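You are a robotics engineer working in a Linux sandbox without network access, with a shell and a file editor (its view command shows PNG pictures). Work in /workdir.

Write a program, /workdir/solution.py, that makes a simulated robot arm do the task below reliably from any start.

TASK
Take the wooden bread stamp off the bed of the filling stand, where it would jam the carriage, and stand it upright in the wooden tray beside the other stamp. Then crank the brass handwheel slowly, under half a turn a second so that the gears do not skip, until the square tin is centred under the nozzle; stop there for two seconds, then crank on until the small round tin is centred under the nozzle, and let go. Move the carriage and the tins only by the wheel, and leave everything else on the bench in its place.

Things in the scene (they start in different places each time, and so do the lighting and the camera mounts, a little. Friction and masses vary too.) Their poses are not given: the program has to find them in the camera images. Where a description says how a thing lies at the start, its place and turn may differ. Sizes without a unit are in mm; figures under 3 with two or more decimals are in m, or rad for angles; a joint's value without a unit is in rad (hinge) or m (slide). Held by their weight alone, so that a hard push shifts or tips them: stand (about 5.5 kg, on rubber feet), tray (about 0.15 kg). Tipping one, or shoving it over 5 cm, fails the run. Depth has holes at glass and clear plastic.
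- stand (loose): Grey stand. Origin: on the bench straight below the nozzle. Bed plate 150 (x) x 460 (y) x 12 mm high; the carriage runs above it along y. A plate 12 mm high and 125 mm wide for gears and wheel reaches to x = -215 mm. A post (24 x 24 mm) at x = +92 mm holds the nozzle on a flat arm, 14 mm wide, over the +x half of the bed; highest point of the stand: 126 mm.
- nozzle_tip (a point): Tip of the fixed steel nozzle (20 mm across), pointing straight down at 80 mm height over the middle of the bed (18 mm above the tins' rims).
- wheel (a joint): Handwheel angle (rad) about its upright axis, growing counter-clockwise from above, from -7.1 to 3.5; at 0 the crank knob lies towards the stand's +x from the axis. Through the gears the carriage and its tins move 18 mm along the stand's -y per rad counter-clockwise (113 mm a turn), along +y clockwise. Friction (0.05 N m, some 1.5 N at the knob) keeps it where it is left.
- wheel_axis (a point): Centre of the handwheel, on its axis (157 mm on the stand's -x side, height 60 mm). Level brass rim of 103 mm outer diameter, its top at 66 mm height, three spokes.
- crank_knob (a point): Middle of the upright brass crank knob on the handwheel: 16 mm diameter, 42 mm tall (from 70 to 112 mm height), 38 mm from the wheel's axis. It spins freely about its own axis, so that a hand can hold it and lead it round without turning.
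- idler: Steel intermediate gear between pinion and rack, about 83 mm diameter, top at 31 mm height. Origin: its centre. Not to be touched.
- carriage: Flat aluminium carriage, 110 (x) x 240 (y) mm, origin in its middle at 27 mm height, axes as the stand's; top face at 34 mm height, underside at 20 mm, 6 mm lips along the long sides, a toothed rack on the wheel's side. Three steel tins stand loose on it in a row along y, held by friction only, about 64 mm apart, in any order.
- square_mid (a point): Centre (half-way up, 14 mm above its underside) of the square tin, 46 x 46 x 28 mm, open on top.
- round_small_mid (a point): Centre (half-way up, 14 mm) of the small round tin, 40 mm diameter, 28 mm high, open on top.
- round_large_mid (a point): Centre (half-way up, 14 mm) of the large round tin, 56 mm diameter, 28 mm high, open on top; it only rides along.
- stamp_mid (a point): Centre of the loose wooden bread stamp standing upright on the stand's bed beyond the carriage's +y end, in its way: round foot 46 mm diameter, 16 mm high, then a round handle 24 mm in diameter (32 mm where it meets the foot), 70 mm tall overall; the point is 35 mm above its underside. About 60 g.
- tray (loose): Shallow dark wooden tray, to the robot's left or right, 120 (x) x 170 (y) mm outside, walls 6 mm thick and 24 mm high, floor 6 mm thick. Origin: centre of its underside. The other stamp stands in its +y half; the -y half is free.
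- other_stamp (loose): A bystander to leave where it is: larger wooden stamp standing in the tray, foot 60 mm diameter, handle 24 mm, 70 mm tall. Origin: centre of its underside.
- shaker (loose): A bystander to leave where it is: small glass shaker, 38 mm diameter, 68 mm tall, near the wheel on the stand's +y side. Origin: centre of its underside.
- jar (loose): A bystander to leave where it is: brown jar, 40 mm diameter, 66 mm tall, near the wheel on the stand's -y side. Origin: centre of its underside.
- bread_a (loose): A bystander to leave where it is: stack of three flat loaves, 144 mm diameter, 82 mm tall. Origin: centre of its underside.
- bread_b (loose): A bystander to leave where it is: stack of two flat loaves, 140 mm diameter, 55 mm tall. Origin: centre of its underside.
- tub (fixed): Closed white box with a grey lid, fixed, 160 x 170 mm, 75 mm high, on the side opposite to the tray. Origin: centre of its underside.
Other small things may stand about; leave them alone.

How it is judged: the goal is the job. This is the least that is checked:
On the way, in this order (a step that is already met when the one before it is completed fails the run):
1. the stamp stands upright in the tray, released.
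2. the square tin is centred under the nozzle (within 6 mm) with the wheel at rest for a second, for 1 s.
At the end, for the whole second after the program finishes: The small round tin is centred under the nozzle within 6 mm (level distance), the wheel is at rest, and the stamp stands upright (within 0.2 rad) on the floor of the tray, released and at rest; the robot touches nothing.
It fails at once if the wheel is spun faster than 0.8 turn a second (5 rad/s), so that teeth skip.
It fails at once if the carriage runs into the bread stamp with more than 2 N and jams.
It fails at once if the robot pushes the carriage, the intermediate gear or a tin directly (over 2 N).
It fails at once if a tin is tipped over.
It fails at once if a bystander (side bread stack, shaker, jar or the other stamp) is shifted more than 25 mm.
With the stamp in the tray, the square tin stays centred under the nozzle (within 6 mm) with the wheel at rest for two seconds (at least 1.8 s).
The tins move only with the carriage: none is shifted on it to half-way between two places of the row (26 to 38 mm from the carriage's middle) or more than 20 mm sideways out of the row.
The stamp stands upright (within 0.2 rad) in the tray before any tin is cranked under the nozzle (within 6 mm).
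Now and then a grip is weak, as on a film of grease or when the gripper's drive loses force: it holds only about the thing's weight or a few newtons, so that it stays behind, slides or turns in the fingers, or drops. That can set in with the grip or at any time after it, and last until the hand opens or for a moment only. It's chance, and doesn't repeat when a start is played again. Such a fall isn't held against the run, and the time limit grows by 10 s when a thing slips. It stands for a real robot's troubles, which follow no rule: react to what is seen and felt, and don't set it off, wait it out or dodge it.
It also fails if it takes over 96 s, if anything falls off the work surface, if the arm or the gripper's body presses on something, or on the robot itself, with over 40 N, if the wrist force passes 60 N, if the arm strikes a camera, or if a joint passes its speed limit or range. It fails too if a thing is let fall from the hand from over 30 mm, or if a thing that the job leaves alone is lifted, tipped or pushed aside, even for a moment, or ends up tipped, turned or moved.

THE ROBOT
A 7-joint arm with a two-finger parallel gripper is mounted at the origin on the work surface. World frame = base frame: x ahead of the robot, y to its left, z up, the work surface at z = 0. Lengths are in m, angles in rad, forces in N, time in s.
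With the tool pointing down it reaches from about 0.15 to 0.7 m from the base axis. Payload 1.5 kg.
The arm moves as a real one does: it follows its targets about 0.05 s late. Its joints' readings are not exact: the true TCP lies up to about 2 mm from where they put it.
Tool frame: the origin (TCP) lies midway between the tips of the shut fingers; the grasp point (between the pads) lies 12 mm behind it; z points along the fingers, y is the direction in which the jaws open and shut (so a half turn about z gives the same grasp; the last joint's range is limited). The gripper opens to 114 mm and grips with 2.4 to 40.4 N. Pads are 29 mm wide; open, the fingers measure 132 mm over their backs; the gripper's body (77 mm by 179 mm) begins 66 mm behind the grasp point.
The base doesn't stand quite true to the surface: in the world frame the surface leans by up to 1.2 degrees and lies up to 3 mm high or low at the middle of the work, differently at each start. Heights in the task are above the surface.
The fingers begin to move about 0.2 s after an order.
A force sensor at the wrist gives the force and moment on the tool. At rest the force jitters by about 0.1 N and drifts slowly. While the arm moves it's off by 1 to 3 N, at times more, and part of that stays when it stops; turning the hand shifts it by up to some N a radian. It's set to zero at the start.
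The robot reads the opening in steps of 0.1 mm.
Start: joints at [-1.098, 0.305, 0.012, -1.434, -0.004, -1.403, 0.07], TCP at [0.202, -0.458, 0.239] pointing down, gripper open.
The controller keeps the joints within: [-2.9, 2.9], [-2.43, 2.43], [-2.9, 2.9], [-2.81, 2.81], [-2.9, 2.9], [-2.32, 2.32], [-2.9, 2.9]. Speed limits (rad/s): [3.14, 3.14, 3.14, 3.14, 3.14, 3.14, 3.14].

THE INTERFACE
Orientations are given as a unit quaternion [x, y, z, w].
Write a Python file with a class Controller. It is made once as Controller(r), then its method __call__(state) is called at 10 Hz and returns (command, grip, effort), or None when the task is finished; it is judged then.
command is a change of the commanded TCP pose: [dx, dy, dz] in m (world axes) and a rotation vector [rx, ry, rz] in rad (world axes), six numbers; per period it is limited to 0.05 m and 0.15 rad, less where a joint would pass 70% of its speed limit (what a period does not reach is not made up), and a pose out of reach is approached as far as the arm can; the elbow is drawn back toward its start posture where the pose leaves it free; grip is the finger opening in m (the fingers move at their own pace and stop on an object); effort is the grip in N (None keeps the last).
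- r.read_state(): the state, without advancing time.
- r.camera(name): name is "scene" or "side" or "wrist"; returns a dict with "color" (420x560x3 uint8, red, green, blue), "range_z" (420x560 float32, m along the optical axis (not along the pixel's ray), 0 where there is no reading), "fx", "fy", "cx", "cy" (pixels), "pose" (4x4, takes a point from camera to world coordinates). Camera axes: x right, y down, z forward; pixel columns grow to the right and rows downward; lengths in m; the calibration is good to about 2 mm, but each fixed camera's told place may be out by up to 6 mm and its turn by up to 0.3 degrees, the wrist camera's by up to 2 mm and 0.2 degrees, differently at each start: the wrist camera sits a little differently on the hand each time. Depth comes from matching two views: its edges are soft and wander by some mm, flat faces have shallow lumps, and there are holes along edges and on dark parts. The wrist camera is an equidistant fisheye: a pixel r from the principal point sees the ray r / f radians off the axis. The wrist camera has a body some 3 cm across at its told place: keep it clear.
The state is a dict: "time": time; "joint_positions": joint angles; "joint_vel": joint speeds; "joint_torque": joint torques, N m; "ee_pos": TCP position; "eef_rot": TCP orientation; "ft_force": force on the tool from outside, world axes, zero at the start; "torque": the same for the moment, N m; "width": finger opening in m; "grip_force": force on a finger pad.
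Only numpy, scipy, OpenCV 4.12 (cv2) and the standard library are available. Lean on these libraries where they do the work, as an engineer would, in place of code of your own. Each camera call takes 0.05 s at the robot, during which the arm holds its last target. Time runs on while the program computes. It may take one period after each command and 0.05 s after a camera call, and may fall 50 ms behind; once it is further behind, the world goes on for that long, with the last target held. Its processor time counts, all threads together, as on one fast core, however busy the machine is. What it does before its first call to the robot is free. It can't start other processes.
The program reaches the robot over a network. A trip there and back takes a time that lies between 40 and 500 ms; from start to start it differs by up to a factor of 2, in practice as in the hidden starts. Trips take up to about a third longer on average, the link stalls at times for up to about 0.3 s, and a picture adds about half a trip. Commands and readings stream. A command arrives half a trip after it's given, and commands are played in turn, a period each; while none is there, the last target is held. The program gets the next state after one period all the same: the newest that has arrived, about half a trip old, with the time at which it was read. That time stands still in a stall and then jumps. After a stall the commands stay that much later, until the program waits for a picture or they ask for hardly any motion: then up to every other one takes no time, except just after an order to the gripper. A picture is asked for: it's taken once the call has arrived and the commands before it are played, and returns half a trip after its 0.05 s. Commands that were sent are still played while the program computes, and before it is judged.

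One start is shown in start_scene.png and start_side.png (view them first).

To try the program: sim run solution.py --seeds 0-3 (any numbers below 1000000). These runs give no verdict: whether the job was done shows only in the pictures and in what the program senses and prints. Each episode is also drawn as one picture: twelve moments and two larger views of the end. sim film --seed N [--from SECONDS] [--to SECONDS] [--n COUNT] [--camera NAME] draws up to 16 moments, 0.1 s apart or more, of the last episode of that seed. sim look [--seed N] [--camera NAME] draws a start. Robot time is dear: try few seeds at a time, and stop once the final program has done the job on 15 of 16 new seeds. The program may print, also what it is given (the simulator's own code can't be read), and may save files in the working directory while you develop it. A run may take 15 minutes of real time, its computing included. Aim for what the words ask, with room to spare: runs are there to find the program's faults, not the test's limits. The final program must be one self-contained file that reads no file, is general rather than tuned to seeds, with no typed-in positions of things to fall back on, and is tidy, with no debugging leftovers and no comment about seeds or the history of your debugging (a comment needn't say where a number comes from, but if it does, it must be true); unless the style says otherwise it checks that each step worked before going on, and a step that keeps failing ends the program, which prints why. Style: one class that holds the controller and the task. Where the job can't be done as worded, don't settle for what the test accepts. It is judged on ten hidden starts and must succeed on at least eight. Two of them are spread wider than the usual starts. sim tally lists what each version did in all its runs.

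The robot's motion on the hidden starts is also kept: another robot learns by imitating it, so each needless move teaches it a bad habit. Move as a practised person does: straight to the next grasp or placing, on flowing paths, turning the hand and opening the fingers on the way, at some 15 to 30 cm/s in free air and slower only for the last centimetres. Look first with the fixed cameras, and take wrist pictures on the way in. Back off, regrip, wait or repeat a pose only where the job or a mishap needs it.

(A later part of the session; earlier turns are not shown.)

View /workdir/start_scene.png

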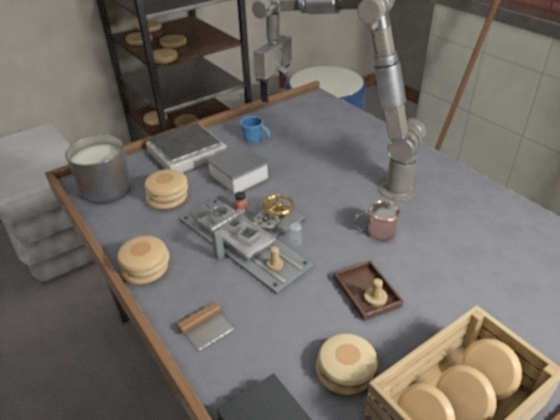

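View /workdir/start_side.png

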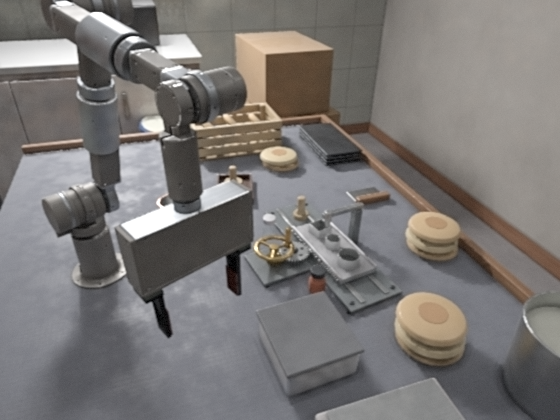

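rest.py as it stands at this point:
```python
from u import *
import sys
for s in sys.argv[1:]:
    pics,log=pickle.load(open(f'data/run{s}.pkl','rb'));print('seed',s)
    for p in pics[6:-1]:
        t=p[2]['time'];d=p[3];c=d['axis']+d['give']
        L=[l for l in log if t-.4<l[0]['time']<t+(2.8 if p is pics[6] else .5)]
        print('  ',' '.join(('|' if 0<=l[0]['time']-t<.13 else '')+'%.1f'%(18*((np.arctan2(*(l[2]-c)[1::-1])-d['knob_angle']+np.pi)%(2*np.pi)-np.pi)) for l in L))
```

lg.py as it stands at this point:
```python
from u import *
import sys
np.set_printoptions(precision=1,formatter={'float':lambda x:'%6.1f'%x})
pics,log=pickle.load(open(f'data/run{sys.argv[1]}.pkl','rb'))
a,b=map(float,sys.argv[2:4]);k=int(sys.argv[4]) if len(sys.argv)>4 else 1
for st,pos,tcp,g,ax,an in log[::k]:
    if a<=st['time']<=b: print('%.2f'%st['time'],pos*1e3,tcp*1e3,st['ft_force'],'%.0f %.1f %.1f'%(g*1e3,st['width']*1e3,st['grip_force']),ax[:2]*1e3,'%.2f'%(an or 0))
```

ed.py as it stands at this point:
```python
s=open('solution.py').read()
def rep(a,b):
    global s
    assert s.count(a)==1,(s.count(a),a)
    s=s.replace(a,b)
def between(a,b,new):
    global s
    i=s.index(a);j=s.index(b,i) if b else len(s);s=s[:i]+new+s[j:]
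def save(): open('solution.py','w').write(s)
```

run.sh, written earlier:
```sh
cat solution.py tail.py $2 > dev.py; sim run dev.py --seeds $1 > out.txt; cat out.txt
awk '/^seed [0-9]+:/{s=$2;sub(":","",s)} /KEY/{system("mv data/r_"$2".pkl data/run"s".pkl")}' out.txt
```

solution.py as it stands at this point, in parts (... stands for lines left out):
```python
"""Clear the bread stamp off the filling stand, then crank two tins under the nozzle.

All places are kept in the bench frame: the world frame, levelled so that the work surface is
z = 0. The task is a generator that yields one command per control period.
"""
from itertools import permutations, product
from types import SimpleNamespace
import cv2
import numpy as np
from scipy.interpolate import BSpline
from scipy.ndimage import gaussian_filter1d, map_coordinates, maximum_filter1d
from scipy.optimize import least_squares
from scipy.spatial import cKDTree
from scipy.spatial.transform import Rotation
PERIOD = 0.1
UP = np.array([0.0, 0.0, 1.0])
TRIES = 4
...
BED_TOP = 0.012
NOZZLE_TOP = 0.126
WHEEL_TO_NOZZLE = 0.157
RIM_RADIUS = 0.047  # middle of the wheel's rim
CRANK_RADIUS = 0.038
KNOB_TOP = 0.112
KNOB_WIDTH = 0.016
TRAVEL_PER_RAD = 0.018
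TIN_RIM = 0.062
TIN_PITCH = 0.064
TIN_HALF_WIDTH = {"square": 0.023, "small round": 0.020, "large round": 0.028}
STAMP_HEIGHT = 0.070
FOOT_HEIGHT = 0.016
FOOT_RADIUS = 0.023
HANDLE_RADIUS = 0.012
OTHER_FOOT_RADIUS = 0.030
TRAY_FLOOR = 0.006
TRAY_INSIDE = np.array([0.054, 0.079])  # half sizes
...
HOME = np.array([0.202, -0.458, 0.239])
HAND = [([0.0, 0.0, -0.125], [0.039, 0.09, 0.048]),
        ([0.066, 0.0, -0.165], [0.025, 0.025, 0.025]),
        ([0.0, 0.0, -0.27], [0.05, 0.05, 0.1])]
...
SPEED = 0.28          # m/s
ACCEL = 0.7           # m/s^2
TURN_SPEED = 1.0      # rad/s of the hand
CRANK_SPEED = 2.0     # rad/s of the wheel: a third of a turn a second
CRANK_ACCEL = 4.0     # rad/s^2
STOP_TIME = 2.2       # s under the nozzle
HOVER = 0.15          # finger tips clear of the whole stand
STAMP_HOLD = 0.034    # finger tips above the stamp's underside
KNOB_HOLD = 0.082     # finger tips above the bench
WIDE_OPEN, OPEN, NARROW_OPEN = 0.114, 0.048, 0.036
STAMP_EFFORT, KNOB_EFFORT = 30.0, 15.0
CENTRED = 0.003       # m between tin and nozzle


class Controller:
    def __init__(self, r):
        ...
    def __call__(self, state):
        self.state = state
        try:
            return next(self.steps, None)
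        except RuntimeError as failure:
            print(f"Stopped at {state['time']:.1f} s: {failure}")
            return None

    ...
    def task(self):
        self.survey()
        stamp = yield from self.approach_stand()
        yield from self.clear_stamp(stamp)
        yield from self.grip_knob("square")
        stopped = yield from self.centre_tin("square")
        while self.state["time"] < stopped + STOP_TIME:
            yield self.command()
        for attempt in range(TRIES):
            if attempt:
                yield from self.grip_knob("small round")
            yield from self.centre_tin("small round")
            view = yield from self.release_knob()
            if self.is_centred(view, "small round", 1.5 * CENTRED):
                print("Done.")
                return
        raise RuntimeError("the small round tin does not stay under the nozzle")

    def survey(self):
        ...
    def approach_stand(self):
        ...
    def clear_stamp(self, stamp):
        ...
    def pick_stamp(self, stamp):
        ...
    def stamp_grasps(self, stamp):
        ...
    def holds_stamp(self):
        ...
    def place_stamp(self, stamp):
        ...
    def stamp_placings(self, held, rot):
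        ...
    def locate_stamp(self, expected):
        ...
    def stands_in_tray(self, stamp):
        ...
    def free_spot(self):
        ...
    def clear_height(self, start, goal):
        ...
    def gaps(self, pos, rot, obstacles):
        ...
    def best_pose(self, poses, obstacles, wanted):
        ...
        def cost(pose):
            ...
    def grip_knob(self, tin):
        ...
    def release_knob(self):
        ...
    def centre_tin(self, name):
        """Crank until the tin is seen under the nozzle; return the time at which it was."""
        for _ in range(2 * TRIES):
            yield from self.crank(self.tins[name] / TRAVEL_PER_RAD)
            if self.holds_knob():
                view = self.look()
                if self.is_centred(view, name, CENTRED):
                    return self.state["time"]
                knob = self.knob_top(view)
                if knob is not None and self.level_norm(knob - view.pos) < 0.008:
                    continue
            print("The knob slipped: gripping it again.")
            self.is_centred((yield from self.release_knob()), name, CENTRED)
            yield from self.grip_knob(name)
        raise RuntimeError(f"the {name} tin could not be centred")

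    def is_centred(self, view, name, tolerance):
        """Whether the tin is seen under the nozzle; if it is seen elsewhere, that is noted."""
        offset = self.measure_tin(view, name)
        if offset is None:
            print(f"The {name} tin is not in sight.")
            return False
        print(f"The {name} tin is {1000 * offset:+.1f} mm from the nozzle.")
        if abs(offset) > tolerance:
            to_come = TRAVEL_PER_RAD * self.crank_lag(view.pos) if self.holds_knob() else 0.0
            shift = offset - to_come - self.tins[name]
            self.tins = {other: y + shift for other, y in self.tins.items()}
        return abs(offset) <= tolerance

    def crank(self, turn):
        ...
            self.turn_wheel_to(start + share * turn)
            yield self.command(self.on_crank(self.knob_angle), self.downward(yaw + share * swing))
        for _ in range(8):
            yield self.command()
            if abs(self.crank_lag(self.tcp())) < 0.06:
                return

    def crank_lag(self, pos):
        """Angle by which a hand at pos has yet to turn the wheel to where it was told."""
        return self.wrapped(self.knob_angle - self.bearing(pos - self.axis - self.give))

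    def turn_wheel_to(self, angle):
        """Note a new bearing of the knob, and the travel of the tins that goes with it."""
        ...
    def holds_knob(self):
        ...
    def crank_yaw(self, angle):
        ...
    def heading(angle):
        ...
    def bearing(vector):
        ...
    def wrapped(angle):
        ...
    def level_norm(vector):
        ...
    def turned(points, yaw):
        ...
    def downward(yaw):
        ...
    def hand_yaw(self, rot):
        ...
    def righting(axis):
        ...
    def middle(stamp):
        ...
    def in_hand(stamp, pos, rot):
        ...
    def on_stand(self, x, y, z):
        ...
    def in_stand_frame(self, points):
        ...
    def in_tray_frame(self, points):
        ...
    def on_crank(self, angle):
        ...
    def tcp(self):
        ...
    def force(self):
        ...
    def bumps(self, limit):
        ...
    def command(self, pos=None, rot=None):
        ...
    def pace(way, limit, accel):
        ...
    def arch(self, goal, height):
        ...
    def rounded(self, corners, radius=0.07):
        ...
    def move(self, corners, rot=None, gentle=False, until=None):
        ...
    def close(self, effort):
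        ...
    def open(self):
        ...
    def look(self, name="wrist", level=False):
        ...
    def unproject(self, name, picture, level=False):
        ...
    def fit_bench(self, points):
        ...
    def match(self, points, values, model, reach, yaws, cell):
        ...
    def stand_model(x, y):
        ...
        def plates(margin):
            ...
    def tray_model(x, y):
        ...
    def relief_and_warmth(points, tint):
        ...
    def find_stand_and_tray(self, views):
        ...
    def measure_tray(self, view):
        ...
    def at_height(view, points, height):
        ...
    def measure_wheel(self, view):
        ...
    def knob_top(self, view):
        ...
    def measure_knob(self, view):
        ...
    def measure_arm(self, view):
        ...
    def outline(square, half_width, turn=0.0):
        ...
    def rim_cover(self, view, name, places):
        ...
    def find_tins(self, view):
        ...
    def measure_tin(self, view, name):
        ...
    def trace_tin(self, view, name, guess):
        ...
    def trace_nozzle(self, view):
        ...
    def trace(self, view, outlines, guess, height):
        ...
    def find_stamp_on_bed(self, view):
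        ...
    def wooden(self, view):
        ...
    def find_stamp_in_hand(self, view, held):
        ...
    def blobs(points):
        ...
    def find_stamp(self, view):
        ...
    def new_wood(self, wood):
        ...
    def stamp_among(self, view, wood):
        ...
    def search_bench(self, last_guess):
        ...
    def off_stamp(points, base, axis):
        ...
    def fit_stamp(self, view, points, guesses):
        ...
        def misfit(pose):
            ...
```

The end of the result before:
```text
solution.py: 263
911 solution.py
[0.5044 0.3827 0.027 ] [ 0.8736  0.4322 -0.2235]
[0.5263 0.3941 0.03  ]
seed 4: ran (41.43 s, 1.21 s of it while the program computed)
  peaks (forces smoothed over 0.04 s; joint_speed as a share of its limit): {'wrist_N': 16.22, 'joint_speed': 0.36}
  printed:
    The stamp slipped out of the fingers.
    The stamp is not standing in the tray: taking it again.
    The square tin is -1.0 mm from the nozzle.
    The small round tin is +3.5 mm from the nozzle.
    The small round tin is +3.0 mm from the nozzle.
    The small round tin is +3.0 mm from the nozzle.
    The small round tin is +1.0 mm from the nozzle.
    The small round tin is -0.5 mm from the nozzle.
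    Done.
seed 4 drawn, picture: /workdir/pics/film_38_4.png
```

```bash
cd /workdir; python3 rest.py 4; python3 lg.py 4 35.5 41; sed -n 263p solution.py
```

View /workdir/pics/film_38_4.png

```text
seed 4
   23.7 24.7 24.7 24.7 24.6 24.7 24.7 24.7 24.8 24.8 24.8 24.8 24.8 24.7 24.7 24.7 24.7 24.8 24.7 24.7 24.7 24.6 24.6 24.6 24.6 24.6 24.6 24.7 24.7
   24.8 24.7 24.4 24.5 24.4 24.2 24.1
   3.2 1.8 -0.2 0.5 0.4 0.4
   -2.0 -2.0 -2.0 |-2.0 -1.9 -1.8 -1.4
   -2.8 -2.8 -2.8 |-2.8 -2.8 -2.8 -2.8 -2.8
   -2.9 |-2.9 -2.9 -2.9 -2.9
   -2.0 -1.4 -0.7 |-0.6 -0.5 -0.3 0.1
35.59 [ 433.7   61.5   78.2] [ 436.2   66.9   78.8] [   5.6   -1.5   -3.4] 0 15.5 15.0 [ 466.9   47.8] 2.77
35.68 [ 433.7   61.5   78.2] [ 436.2   66.9   78.8] [   5.7   -1.4   -3.4] 0 15.5 15.0 [ 466.9   47.8] 2.77
35.79 [ 433.7   61.5   78.2] [ 436.2   66.9   78.8] [   5.7   -1.4   -3.4] 0 15.5 15.0 [ 466.9   47.8] 2.77
35.89 [ 433.7   61.5   78.2] [ 436.2   66.9   78.8] [   5.7   -1.5   -3.3] 0 15.5 15.0 [ 466.9   47.8] 2.77
35.99 [ 433.7   61.5   78.2] [ 436.2   66.9   78.8] [   5.7   -1.5   -3.4] 0 15.5 15.0 [ 466.9   47.8] 2.77
36.09 [ 433.7   61.5   78.2] [ 436.2   66.9   78.8] [   5.6   -1.3   -3.4] 0 15.5 15.0 [ 466.9   47.8] 2.77
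36.19 [ 433.5   61.2   78.1] [ 436.2   66.9   78.8] [   5.7   -1.4   -3.4] 0 15.5 15.0 [ 466.9   47.8] 2.78
36.46 [ 433.5   61.2   78.1] [ 436.2   66.9   78.8] [   5.7   -1.4   -3.4] 0 15.5 15.0 [ 466.9   47.8] 2.78
36.56 [ 433.5   61.2   78.1] [ 436.2   66.9   78.7] [   5.5   -1.3   -2.8] 0 15.5 15.0 [ 466.9   47.8] 2.78
36.65 [ 433.5   61.2   78.1] [ 436.2   66.9   78.7] [   5.6   -1.3   -2.6] 0 15.5 15.0 [ 466.9   47.8] 2.78
36.74 [ 433.5   61.2   78.1] [ 436.2   66.9   78.7] [   5.6   -1.4   -2.7] 0 15.5 15.0 [ 466.9   47.8] 2.78
36.84 [ 433.5   61.2   78.1] [ 436.2   66.9   78.7] [   5.6   -1.3   -2.7] 0 15.5 15.0 [ 466.9   47.8] 2.78
36.95 [ 433.5   61.2   78.1] [ 436.2   66.9   78.7] [   5.6   -1.3   -2.7] 0 15.5 15.0 [ 466.9   47.8] 2.78
37.05 [ 433.5   61.2   78.1] [ 436.2   66.9   78.7] [   5.6   -1.3   -2.8] 0 15.5 15.0 [ 466.9   47.8] 2.78
37.13 [ 433.5   61.2   78.1] [ 436.2   66.9   78.7] [   5.6   -1.3   -2.9] 0 15.5 15.0 [ 466.9   47.8] 2.78
37.25 [ 433.5   61.0   77.9] [ 436.2   66.8   78.7] [   5.5   -1.3   -2.8] 0 15.5 15.0 [ 466.9   47.8] 2.78
37.69 [ 433.5   61.0   77.9] [ 436.2   66.8   78.7] [   5.6   -1.2   -2.8] 0 15.5 15.0 [ 466.9   47.8] 2.78
37.78 [ 433.5   61.0   77.9] [ 436.1   66.8   78.7] [   5.4   -1.2   -2.7] 0 15.5 15.0 [ 466.9   47.8] 2.78
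37.89 [ 433.5   61.0   77.9] [ 436.2   66.8   78.7] [   5.4   -1.1   -2.8] 0 15.5 15.0 [ 466.9   47.8] 2.78
37.99 [ 433.5   61.0   77.9] [ 436.1   66.7   78.7] [   5.3   -1.2   -2.8] 0 15.5 15.0 [ 466.9   47.8] 2.78
38.09 [ 433.5   61.0   77.9] [ 436.1   66.7   78.7] [   5.3   -1.1   -2.6] 0 15.5 15.0 [ 466.9   47.8] 2.78
38.17 [ 433.5   61.0   77.9] [ 435.8   66.1   78.7] [   5.0   -0.7   -1.6] 0 15.5 15.0 [ 466.9   47.8] 2.78
38.27 [ 433.5   61.0   77.9] [ 435.1   64.8   78.7] [   5.1   -0.5   -0.4] 0 15.5 15.0 [ 466.9   47.8] 2.78
38.38 [ 433.5   61.0   77.9] [ 434.6   63.8   78.7] [   5.4   -0.7    0.2] 0 15.5 15.0 [ 466.9   47.8] 2.78
38.48 [ 433.5   61.0   77.9] [ 434.0   62.4   78.6] [   5.2   -0.3    0.8] 48 15.5 15.0 [ 466.9   47.8] 2.78
38.74 [ 433.5   61.0   77.9] [ 433.9   62.2   78.6] [   5.4   -0.3    1.6] 48 15.5 15.0 [ 466.9   47.8] 2.78
38.83 [ 433.5   61.0   77.9] [ 433.8   62.1   78.6] [   5.4   -0.4    1.8] 48 15.5 15.0 [ 466.9   47.8] 2.78
38.95 [ 433.5   61.0   77.9] [ 433.4   61.7   78.5] [   5.1   -0.9    1.9] 48 16.3 1.8 [ 466.9   47.8] 2.78
39.05 [ 433.5   61.0   77.9] [ 428.9   62.5   77.2] [   0.5   -1.5    1.5] 48 25.1 0.5 [ 466.9   47.8] 2.78
39.16 [ 433.5   61.0   80.9] [ 427.0   63.9   76.8] [   0.4   -0.2    0.0] 48 37.0 0.0 [ 466.9   47.8] 2.78
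39.26 [ 433.5   61.0   89.7] [ 428.6   63.3   76.7] [   0.2    0.4   -0.3] 48 46.1 0.0 [ 466.9   47.8] 2.78
39.35 [ 433.5   61.0  104.4] [ 430.4   62.2   76.8] [   1.2    0.1   -0.2] 48 47.7 0.0 [ 466.9   47.8] 2.78
39.46 [ 433.5   61.0  123.5] [ 429.1   60.9   81.1] [  -0.1   -0.2   -1.1] 48 47.9 0.0 [ 466.9   47.8] 2.78
39.55 [ 433.5   61.0  138.2] [ 430.3   60.4   92.3] [   0.9   -1.2    0.1] 48 48.0 0.0 [ 466.9   47.8] 2.78
39.66 [ 433.5   61.0  147.1] [ 431.1   60.8  110.9] [   0.7   -0.1   -0.3] 48 48.0 0.0 [ 466.9   47.8] 2.78
39.75 [ 433.5   61.0  150.0] [ 432.1   60.8  127.3] [   0.6    0.2   -0.8] 48 48.0 0.0 [ 466.9   47.8] 2.78
39.86 [ 433.5   61.0  150.0] [ 432.5   60.6  148.4] [   0.5    1.1    0.4] 48 48.0 0.0 [ 466.9   47.8] 2.73
        obstacles = np.vstack([obstacles[distance < 0.07], obstacles[(distance >= 0.07) & (distance < 0.3)][::8]])
```

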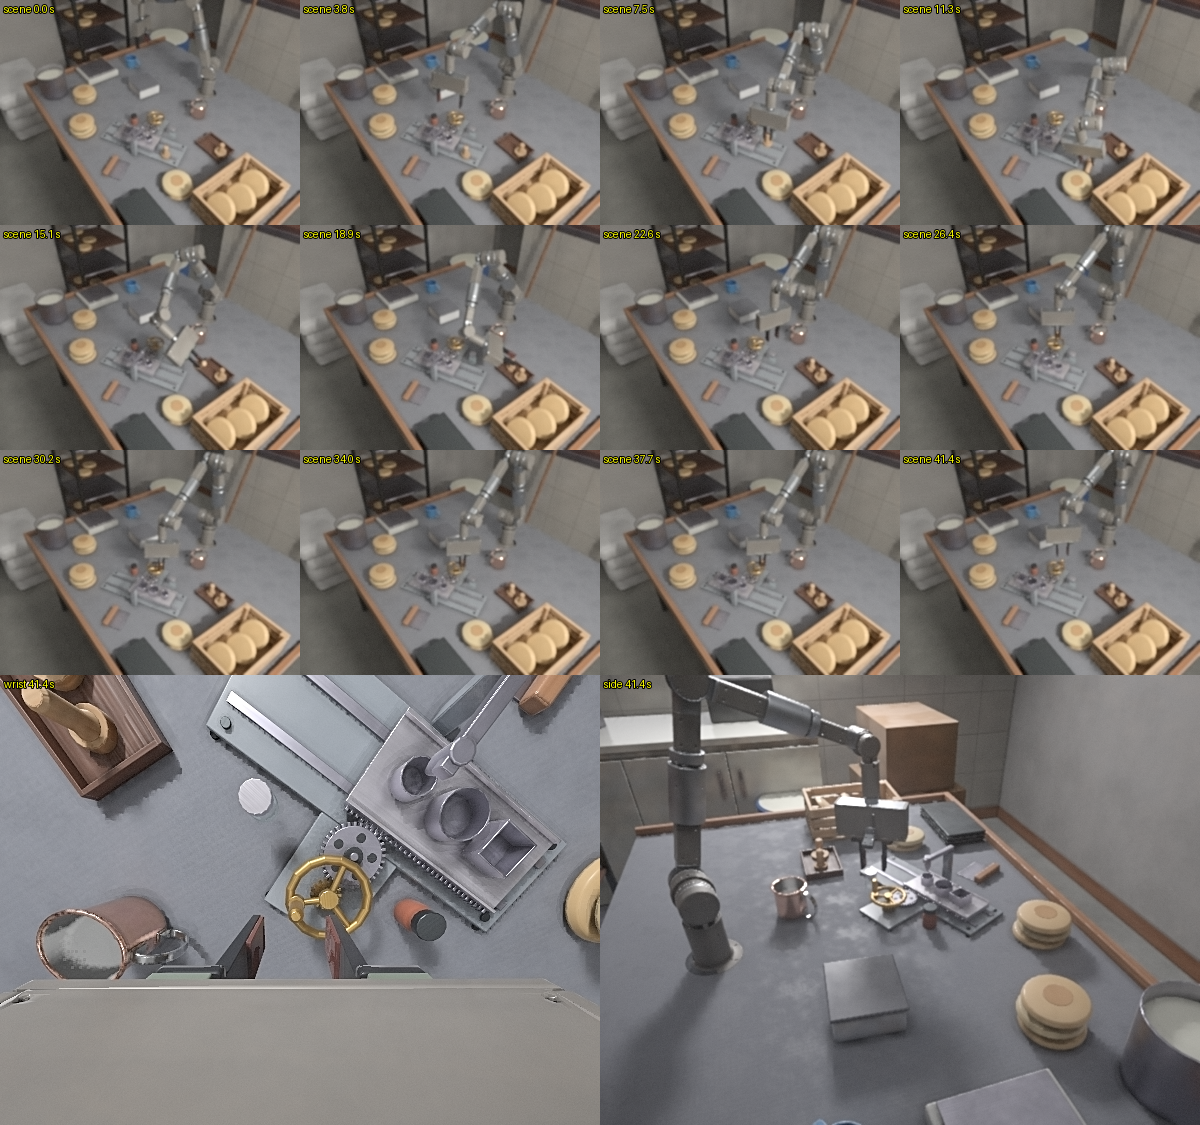

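```bash
cd /workdir; python3 - <<'E'
from ed import *
rep('''        stopped = yield from self.centre_tin("square")
        while self.state["time"] < stopped + STOP_TIME:
            yield self.command()
''','''        yield from self.centre_tin("square")
        yield from self.rest()
''')
rep("under the nozzle; return the time at which it was.","under the nozzle.")
rep('''                    return self.state["time"]
''','''                    return
''')
rep('''            to_come = TRAVEL_PER_RAD''','''            # The arm's joints stick, so only part of its lag will be made up.
            to_come = 0.5 * TRAVEL_PER_RAD''')
rep('''    def crank_lag(''','''    def rest(self):
        """Stop pulling on the knob and hold it until it has been still for the whole stop."""
        self.turn_wheel_to(self.knob_angle - self.crank_lag(self.tcp()))
        since, lags = self.state["time"], [0.0] * 3
        for _ in range(80):
            yield self.command(self.on_crank(self.knob_angle))
            lags.append(self.crank_lag(self.tcp()))
            if abs(lags[-1] - lags[-4]) > 0.015:
                since = self.state["time"]
            if self.state["time"] - since >= STOP_TIME:
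                print(f"Stopped for {self.state['time'] - since:.1f} s; "
                      f"the tin crept {1000 * TRAVEL_PER_RAD * lags[-1]:+.1f} mm.")
                return
        raise RuntimeError("the wheel does not come to rest")

    def crank_lag(''')
rep('''        obstacles = np.vstack([obstacles[distance < 0.07], obstacles[(distance >= 0.07) & (distance < 0.3)][::8]])
''','''        close = distance < 0.07
        obstacles = np.vstack([obstacles[close], obstacles[~close & (distance < 0.3)][::8]])
''')
rep("KNOB_HOLD = 0.082","KNOB_HOLD = 0.084")
rep('f"Stopped at {','f"Gave up at {')
save()
E
sim run solution.py --seeds 100-107
```

```text
seed 100: ran (27.75 s, 0.72 s of it while the program computed)
  peaks (forces smoothed over 0.04 s; joint_speed as a share of its limit): {'wrist_N': 7.71, 'joint_speed': 0.38}
  printed:
    The square tin is +1.0 mm from the nozzle.
    Stopped for 2.3 s; the tin crept +0.0 mm.
    The small round tin is +3.0 mm from the nozzle.
    The small round tin is +2.4 mm from the nozzle.
    Done.
seed 101: ran (25.84 s, 0.72 s of it while the program computed)
  peaks (forces smoothed over 0.04 s; joint_speed as a share of its limit): {'wrist_N': 9.89, 'joint_speed': 0.24}
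  printed:
    The square tin is -1.5 mm from the nozzle.
    Stopped for 2.3 s; the tin crept -0.5 mm.
    The small round tin is -1.5 mm from the nozzle.
    The small round tin is -0.5 mm from the nozzle.
    Done.
seed 102: ran (23.5 s, 0.77 s of it while the program computed)
  peaks (forces smoothed over 0.04 s; joint_speed as a share of its limit): {'wrist_N': 8.93, 'joint_speed': 0.53}
  printed:
    The square tin is +0.0 mm from the nozzle.
    Stopped for 2.3 s; the tin crept -0.5 mm.
    The small round tin is +1.0 mm from the nozzle.
    The small round tin is +1.0 mm from the nozzle.
    Done.
seed 103: ran (28.62 s, 0.84 s of it while the program computed)
  peaks (forces smoothed over 0.04 s; joint_speed as a share of its limit): {'wrist_N': 11.01, 'joint_speed': 0.33}
  printed:
    The square tin is +4.0 mm from the nozzle.
    The square tin is +0.0 mm from the nozzle.
    Stopped for 2.3 s; the tin crept +0.0 mm.
    The small round tin is -3.5 mm from the nozzle.
    The small round tin is -0.5 mm from the nozzle.
    The small round tin is -0.9 mm from the nozzle.
    Done.
seed 104: ran (27.83 s, 0.72 s of it while the program computed)
  peaks (forces smoothed over 0.04 s; joint_speed as a share of its limit): {'wrist_N': 10.84, 'joint_speed': 0.47}
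  printed:
    The square tin is +0.0 mm from the nozzle.
    Stopped for 2.3 s; the tin crept -0.4 mm.
    The small round tin is +2.0 mm from the nozzle.
    The small round tin is +1.3 mm from the nozzle.
    Done.
seed 105: ran (25.92 s, 0.7 s of it while the program computed)
  peaks (forces smoothed over 0.04 s; joint_speed as a share of its limit): {'wrist_N': 11.53, 'joint_speed': 0.3}
  printed:
    The square tin is +1.0 mm from the nozzle.
    Stopped for 2.2 s; the tin crept +1.0 mm.
    The small round tin is +1.0 mm from the nozzle.
    The small round tin is +0.8 mm from the nozzle.
    Done.
seed 106: ran (25.14 s, 0.75 s of it while the program computed)
  peaks (forces smoothed over 0.04 s; joint_speed as a share of its limit): {'wrist_N': 11.68, 'joint_speed': 0.53}
  printed:
    The square tin is +1.5 mm from the nozzle.
    Stopped for 2.3 s; the tin crept +0.1 mm.
    The small round tin is +1.5 mm from the nozzle.
    The small round tin is +1.0 mm from the nozzle.
    Done.
seed 107: ran (25.26 s, 0.74 s of it while the program computed)
  peaks (forces smoothed over 0.04 s; joint_speed as a share of its limit): {'wrist_N': 9.78, 'joint_speed': 0.3}
  printed:
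    The square tin is -1.5 mm from the nozzle.
    Stopped for 2.2 s; the tin crept +0.1 mm.
    The small round tin is +1.0 mm from the nozzle.
    The small round tin is +1.2 mm from the nozzle.
    Done.
seed 100 drawn, picture: /workdir/pics/film_46_100.png
seed 101 drawn, picture: /workdir/pics/film_46_101.png
seed 102 drawn, picture: /workdir/pics/film_46_102.png
seed 103 drawn, picture: /workdir/pics/film_46_103.png
seed 104 drawn, picture: /workdir/pics/film_46_104.png
seed 105 drawn, picture: /workdir/pics/film_46_105.png
seed 106 drawn, picture: /workdir/pics/film_46_106.png
seed 107 drawn, picture: /workdir/pics/film_46_107.png
8 run
```

```bash
cd /workdir; sim run solution.py --seeds 108-115 | grep -v drawn; sim tally; python3 - <<'E'
import cv2,glob,numpy as np
ims=[cv2.imread(sorted(glob.glob(f'pics/film_*_{s}.png'))[-1]) for s in range(100,116)]
T=[np.hstack([cv2.resize(i[675:1000,:600],(480,260)),cv2.resize(i[500:660,960:1160],(325,260),interpolation=cv2.INTER_CUBIC)]) for i in ims]
cv2.imwrite('pics/a.png',np.vstack([np.hstack(T[k:k+2]) for k in range(0,16,2)]))
E
```

View /workdir/pics/a.png

```text
seed 108: ran (27.77 s, 0.72 s of it while the program computed)
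  peaks (forces smoothed over 0.04 s; joint_speed as a share of its limit): {'wrist_N': 11.3, 'joint_speed': 0.38}
  printed:
    The square tin is -0.5 mm from the nozzle.
    Stopped for 2.3 s; the tin crept +0.2 mm.
    The small round tin is -0.0 mm from the nozzle.
    The small round tin is +0.2 mm from the nozzle.
    Done.
seed 109: ran (25.02 s, 0.72 s of it while the program computed)
  peaks (forces smoothed over 0.04 s; joint_speed as a share of its limit): {'wrist_N': 11.89, 'joint_speed': 0.29}
  printed:
    The square tin is +0.0 mm from the nozzle.
    Stopped for 2.3 s; the tin crept +0.0 mm.
    The small round tin is +1.5 mm from the nozzle.
    The small round tin is +0.9 mm from the nozzle.
    Done.
seed 110: ran (23.47 s, 0.73 s of it while the program computed)
  peaks (forces smoothed over 0.04 s; joint_speed as a share of its limit): {'wrist_N': 10.69, 'joint_speed': 0.42}
  printed:
    The square tin is -1.0 mm from the nozzle.
    Stopped for 2.2 s; the tin crept -0.7 mm.
    The small round tin is +0.5 mm from the nozzle.
    The small round tin is -0.2 mm from the nozzle.
    Done.
seed 111: ran (24.12 s, 0.72 s of it while the program computed)
  peaks (forces smoothed over 0.04 s; joint_speed as a share of its limit): {'wrist_N': 11.18, 'joint_speed': 0.27}
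  printed:
    The square tin is -0.5 mm from the nozzle.
    Stopped for 2.3 s; the tin crept +0.1 mm.
    The small round tin is +1.5 mm from the nozzle.
    The small round tin is +1.8 mm from the nozzle.
    Done.
seed 112: ran (25.33 s, 0.65 s of it while the program computed)
  peaks (forces smoothed over 0.04 s; joint_speed as a share of its limit): {'wrist_N': 16.22, 'joint_speed': 0.39}
  printed:
    The square tin is -2.5 mm from the nozzle.
    Stopped for 2.3 s; the tin crept -0.0 mm.
    The small round tin is -0.5 mm from the nozzle.
    The small round tin is -0.8 mm from the nozzle.
    Done.
seed 113: ran (27.18 s, 0.69 s of it while the program computed)
  peaks (forces smoothed over 0.04 s; joint_speed as a share of its limit): {'wrist_N': 12.02, 'joint_speed': 0.47}
  printed:
    The square tin is +0.0 mm from the nozzle.
    Stopped for 2.3 s; the tin crept -0.4 mm.
    The small round tin is -0.5 mm from the nozzle.
    The small round tin is -0.2 mm from the nozzle.
    Done.
seed 114: ran (23.8 s, 0.68 s of it while the program computed)
  peaks (forces smoothed over 0.04 s; joint_speed as a share of its limit): {'wrist_N': 8.57, 'joint_speed': 0.44}
  printed:
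    The square tin is +1.0 mm from the nozzle.
    Stopped for 2.2 s; the tin crept +0.4 mm.
    The small round tin is +0.5 mm from the nozzle.
    The small round tin is +0.7 mm from the nozzle.
    Done.
seed 115: ran (24.57 s, 0.68 s of it while the program computed)
  peaks (forces smoothed over 0.04 s; joint_speed as a share of its limit): {'wrist_N': 18.26, 'joint_speed': 0.32}
  printed:
    The square tin is -1.0 mm from the nozzle.
    Stopped for 2.3 s; the tin crept -0.1 mm.
    The small round tin is +0.0 mm from the nozzle.
    The small round tin is -1.2 mm from the nozzle.
    Done.
8 run
versions 1-3: 14 runs
version 4, dev.py: 7 runs, on seeds 3-9; peak wrist force 19 N, highest fall 0 mm, largest shift of a thing to be left alone 0 mm
version 5, dev.py: 8 runs, on seeds 8-15; peak wrist force 14 N, highest fall 0 mm, largest shift of a thing to be left alone 0 mm
version 6, dev.py: 1 runs, on seeds 10; peak wrist force 22 N, highest fall 71 mm, largest shift of a thing to be left alone 21 mm
version 7, dev.py: 1 runs, on seeds 11; peak wrist force 8 N, highest fall 41 mm, largest shift of a thing to be left alone 0 mm
version 8, dev.py: 1 runs, on seeds 14; peak wrist force 11 N, highest fall 62 mm, largest shift of a thing to be left alone 6 mm
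version 9, dev.py: 1 runs, on seeds 10; peak wrist force 3 N, highest fall 71 mm, largest shift of a thing to be left alone 1 mm
version 10, dev.py: 1 runs, on seeds 12; peak wrist force 12 N, highest fall 81 mm, largest shift of a thing to be left alone 0 mm
version 11, dev.py: 1 runs, on seeds 10; peak wrist force 9 N, highest fall 71 mm, largest shift of a thing to be left alone 1 mm
version 12, dev.py: 1 runs, on seeds 15; peak wrist force 14 N, highest fall 62 mm, largest shift of a thing to be left alone 18 mm
version 13, dev.py: 1 runs, on seeds 4; peak wrist force 5 N, highest fall 60 mm, largest shift of a thing to be left alone 0 mm
version 14, dev.py: 1 runs, on seeds 4; peak wrist force 16 N, highest fall 61 mm, largest shift of a thing to be left alone 0 mm
version 15, solution.py as it stands: 16 runs, on seeds 100-115; peak wrist force 18 N, highest fall 0 mm, largest shift of a thing to be left alone 0 mm
```

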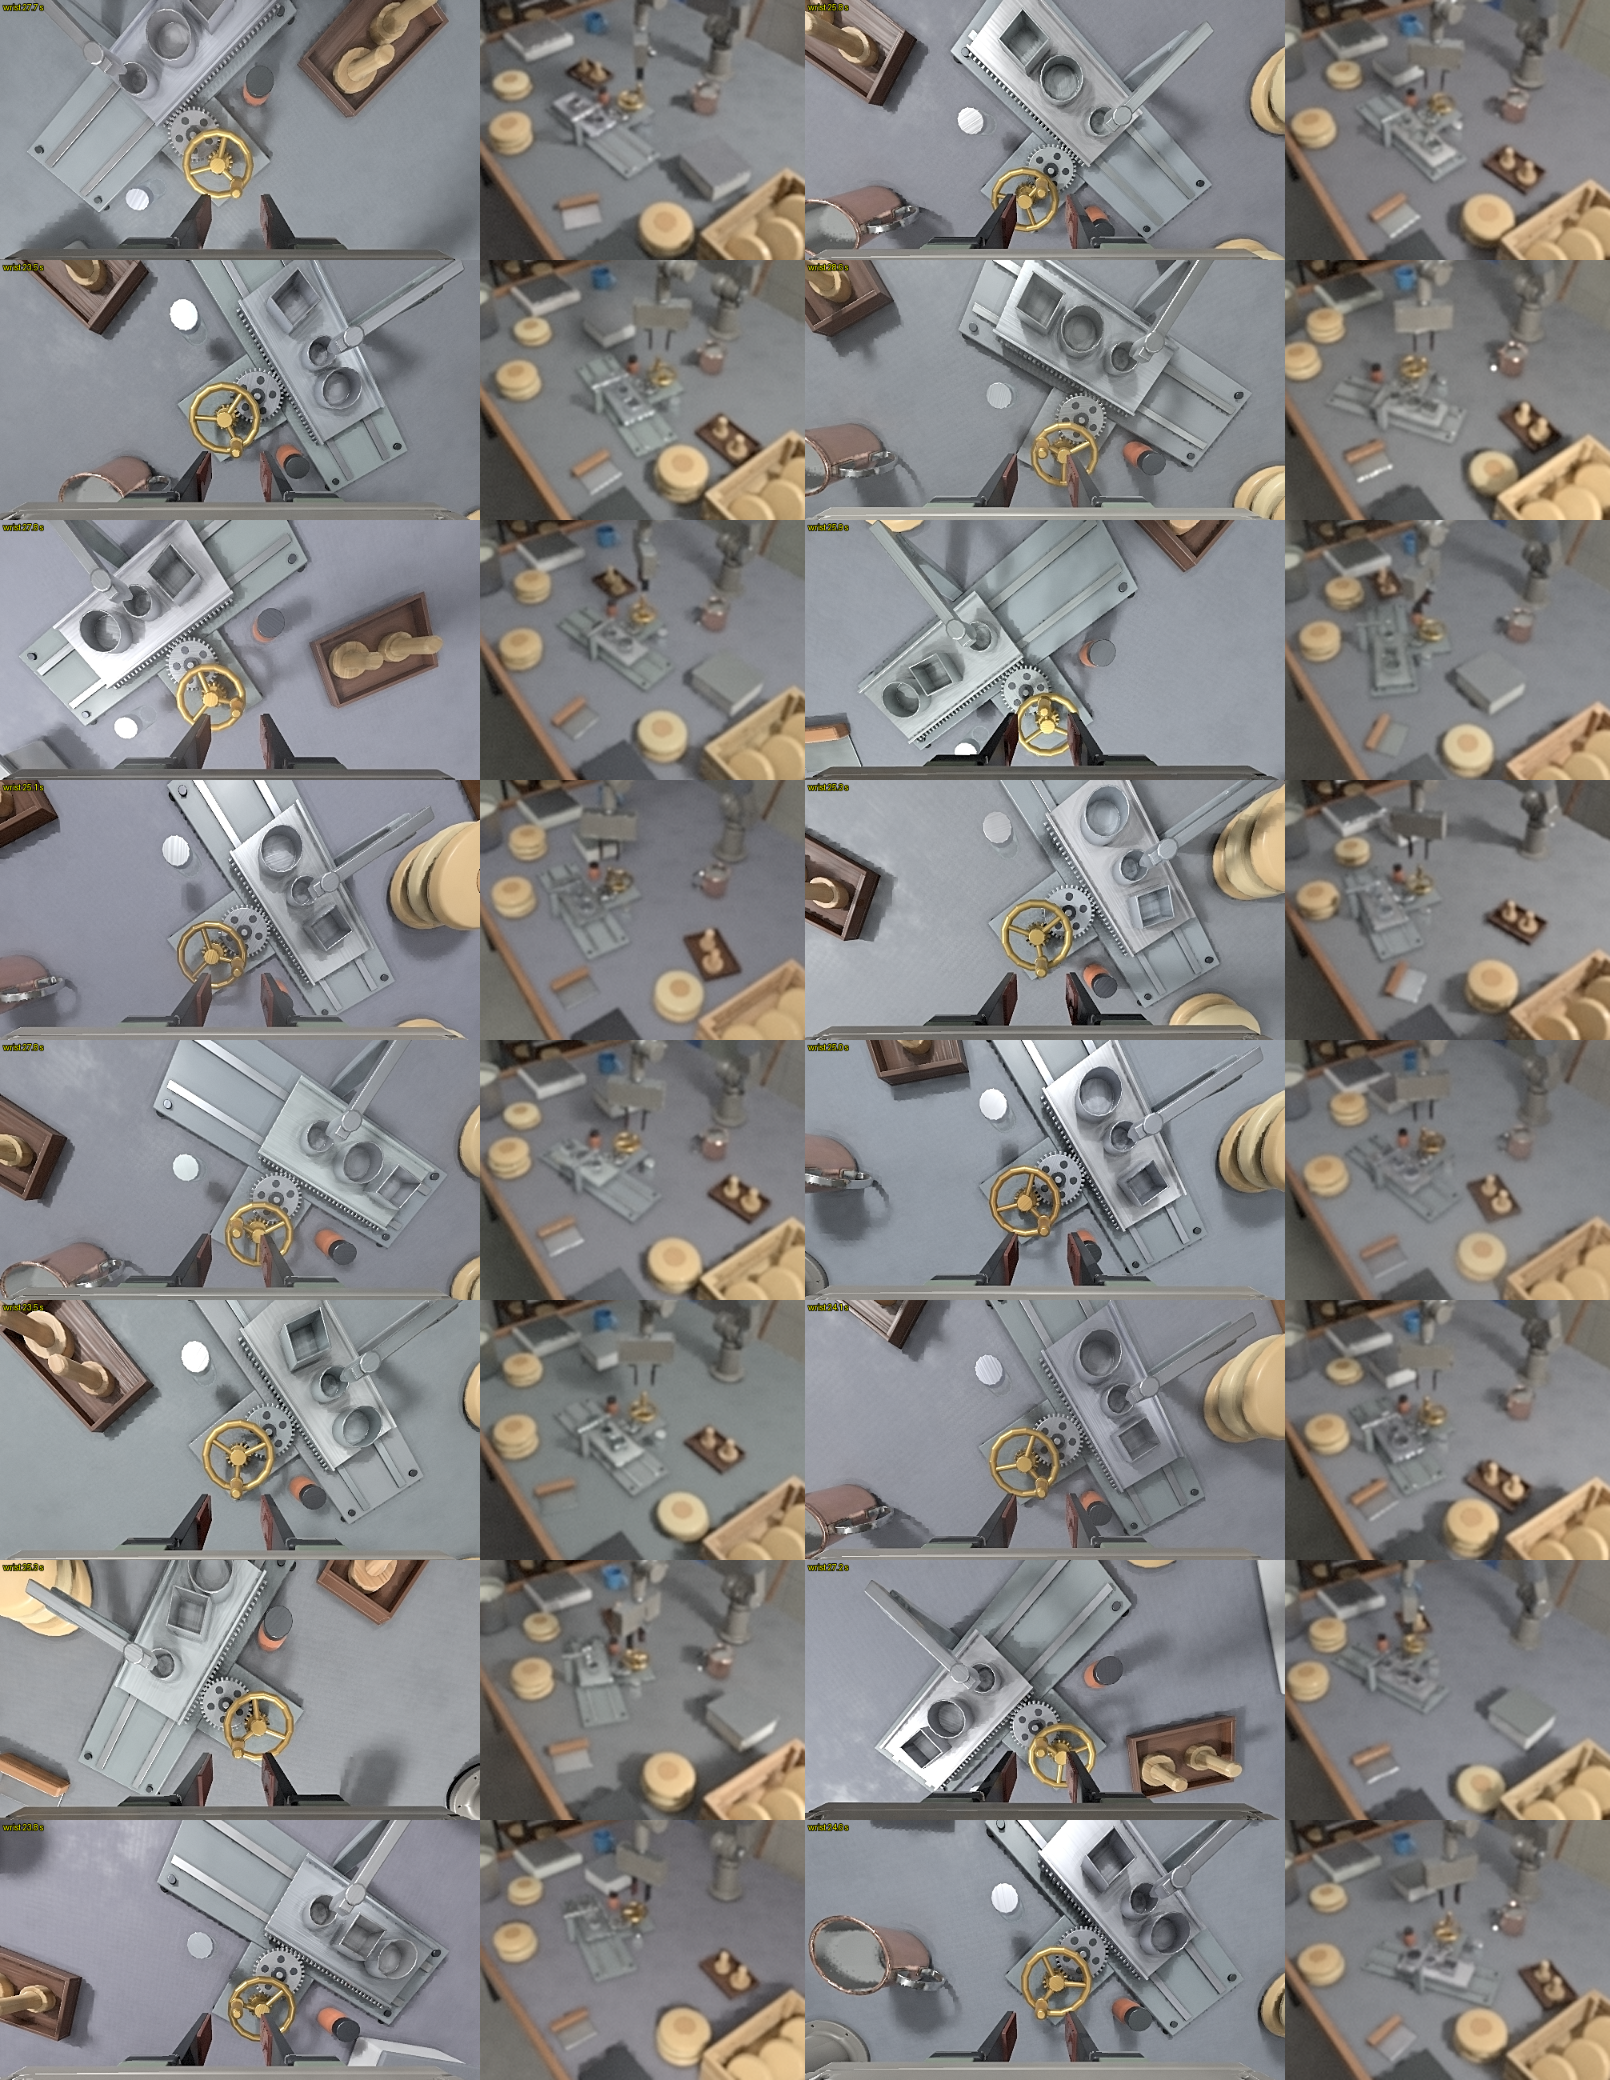

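```bash
cd /workdir; grep -nEi "dbg|seed|pickle|todo|[^._f ]open\(" solution.py; grep -c "^class " solution.py; for n in $(grep -oP "def \K\w+|^[A-Z_]+(?= =)" solution.py); do [ $(grep -cw $n solution.py) -lt 2 ] && echo unused $n; done; mkdir -p dev; mv v*.py u.py ed.py f2.py fault.py grab.py kin.py lg.py pv.py rest.py tail.py dev.py run.sh out.txt data dev/; sim tally | tail -1; ls
```

```text
1
unused __init__
unused __call__
version 15, solution.py as it stands: 16 runs, on seeds 100-115; peak wrist force 18 N, highest fall 0 mm, largest shift of a thing to be left alone 0 mm
dev
pics
solution.py
start_scene.png
start_side.png
```

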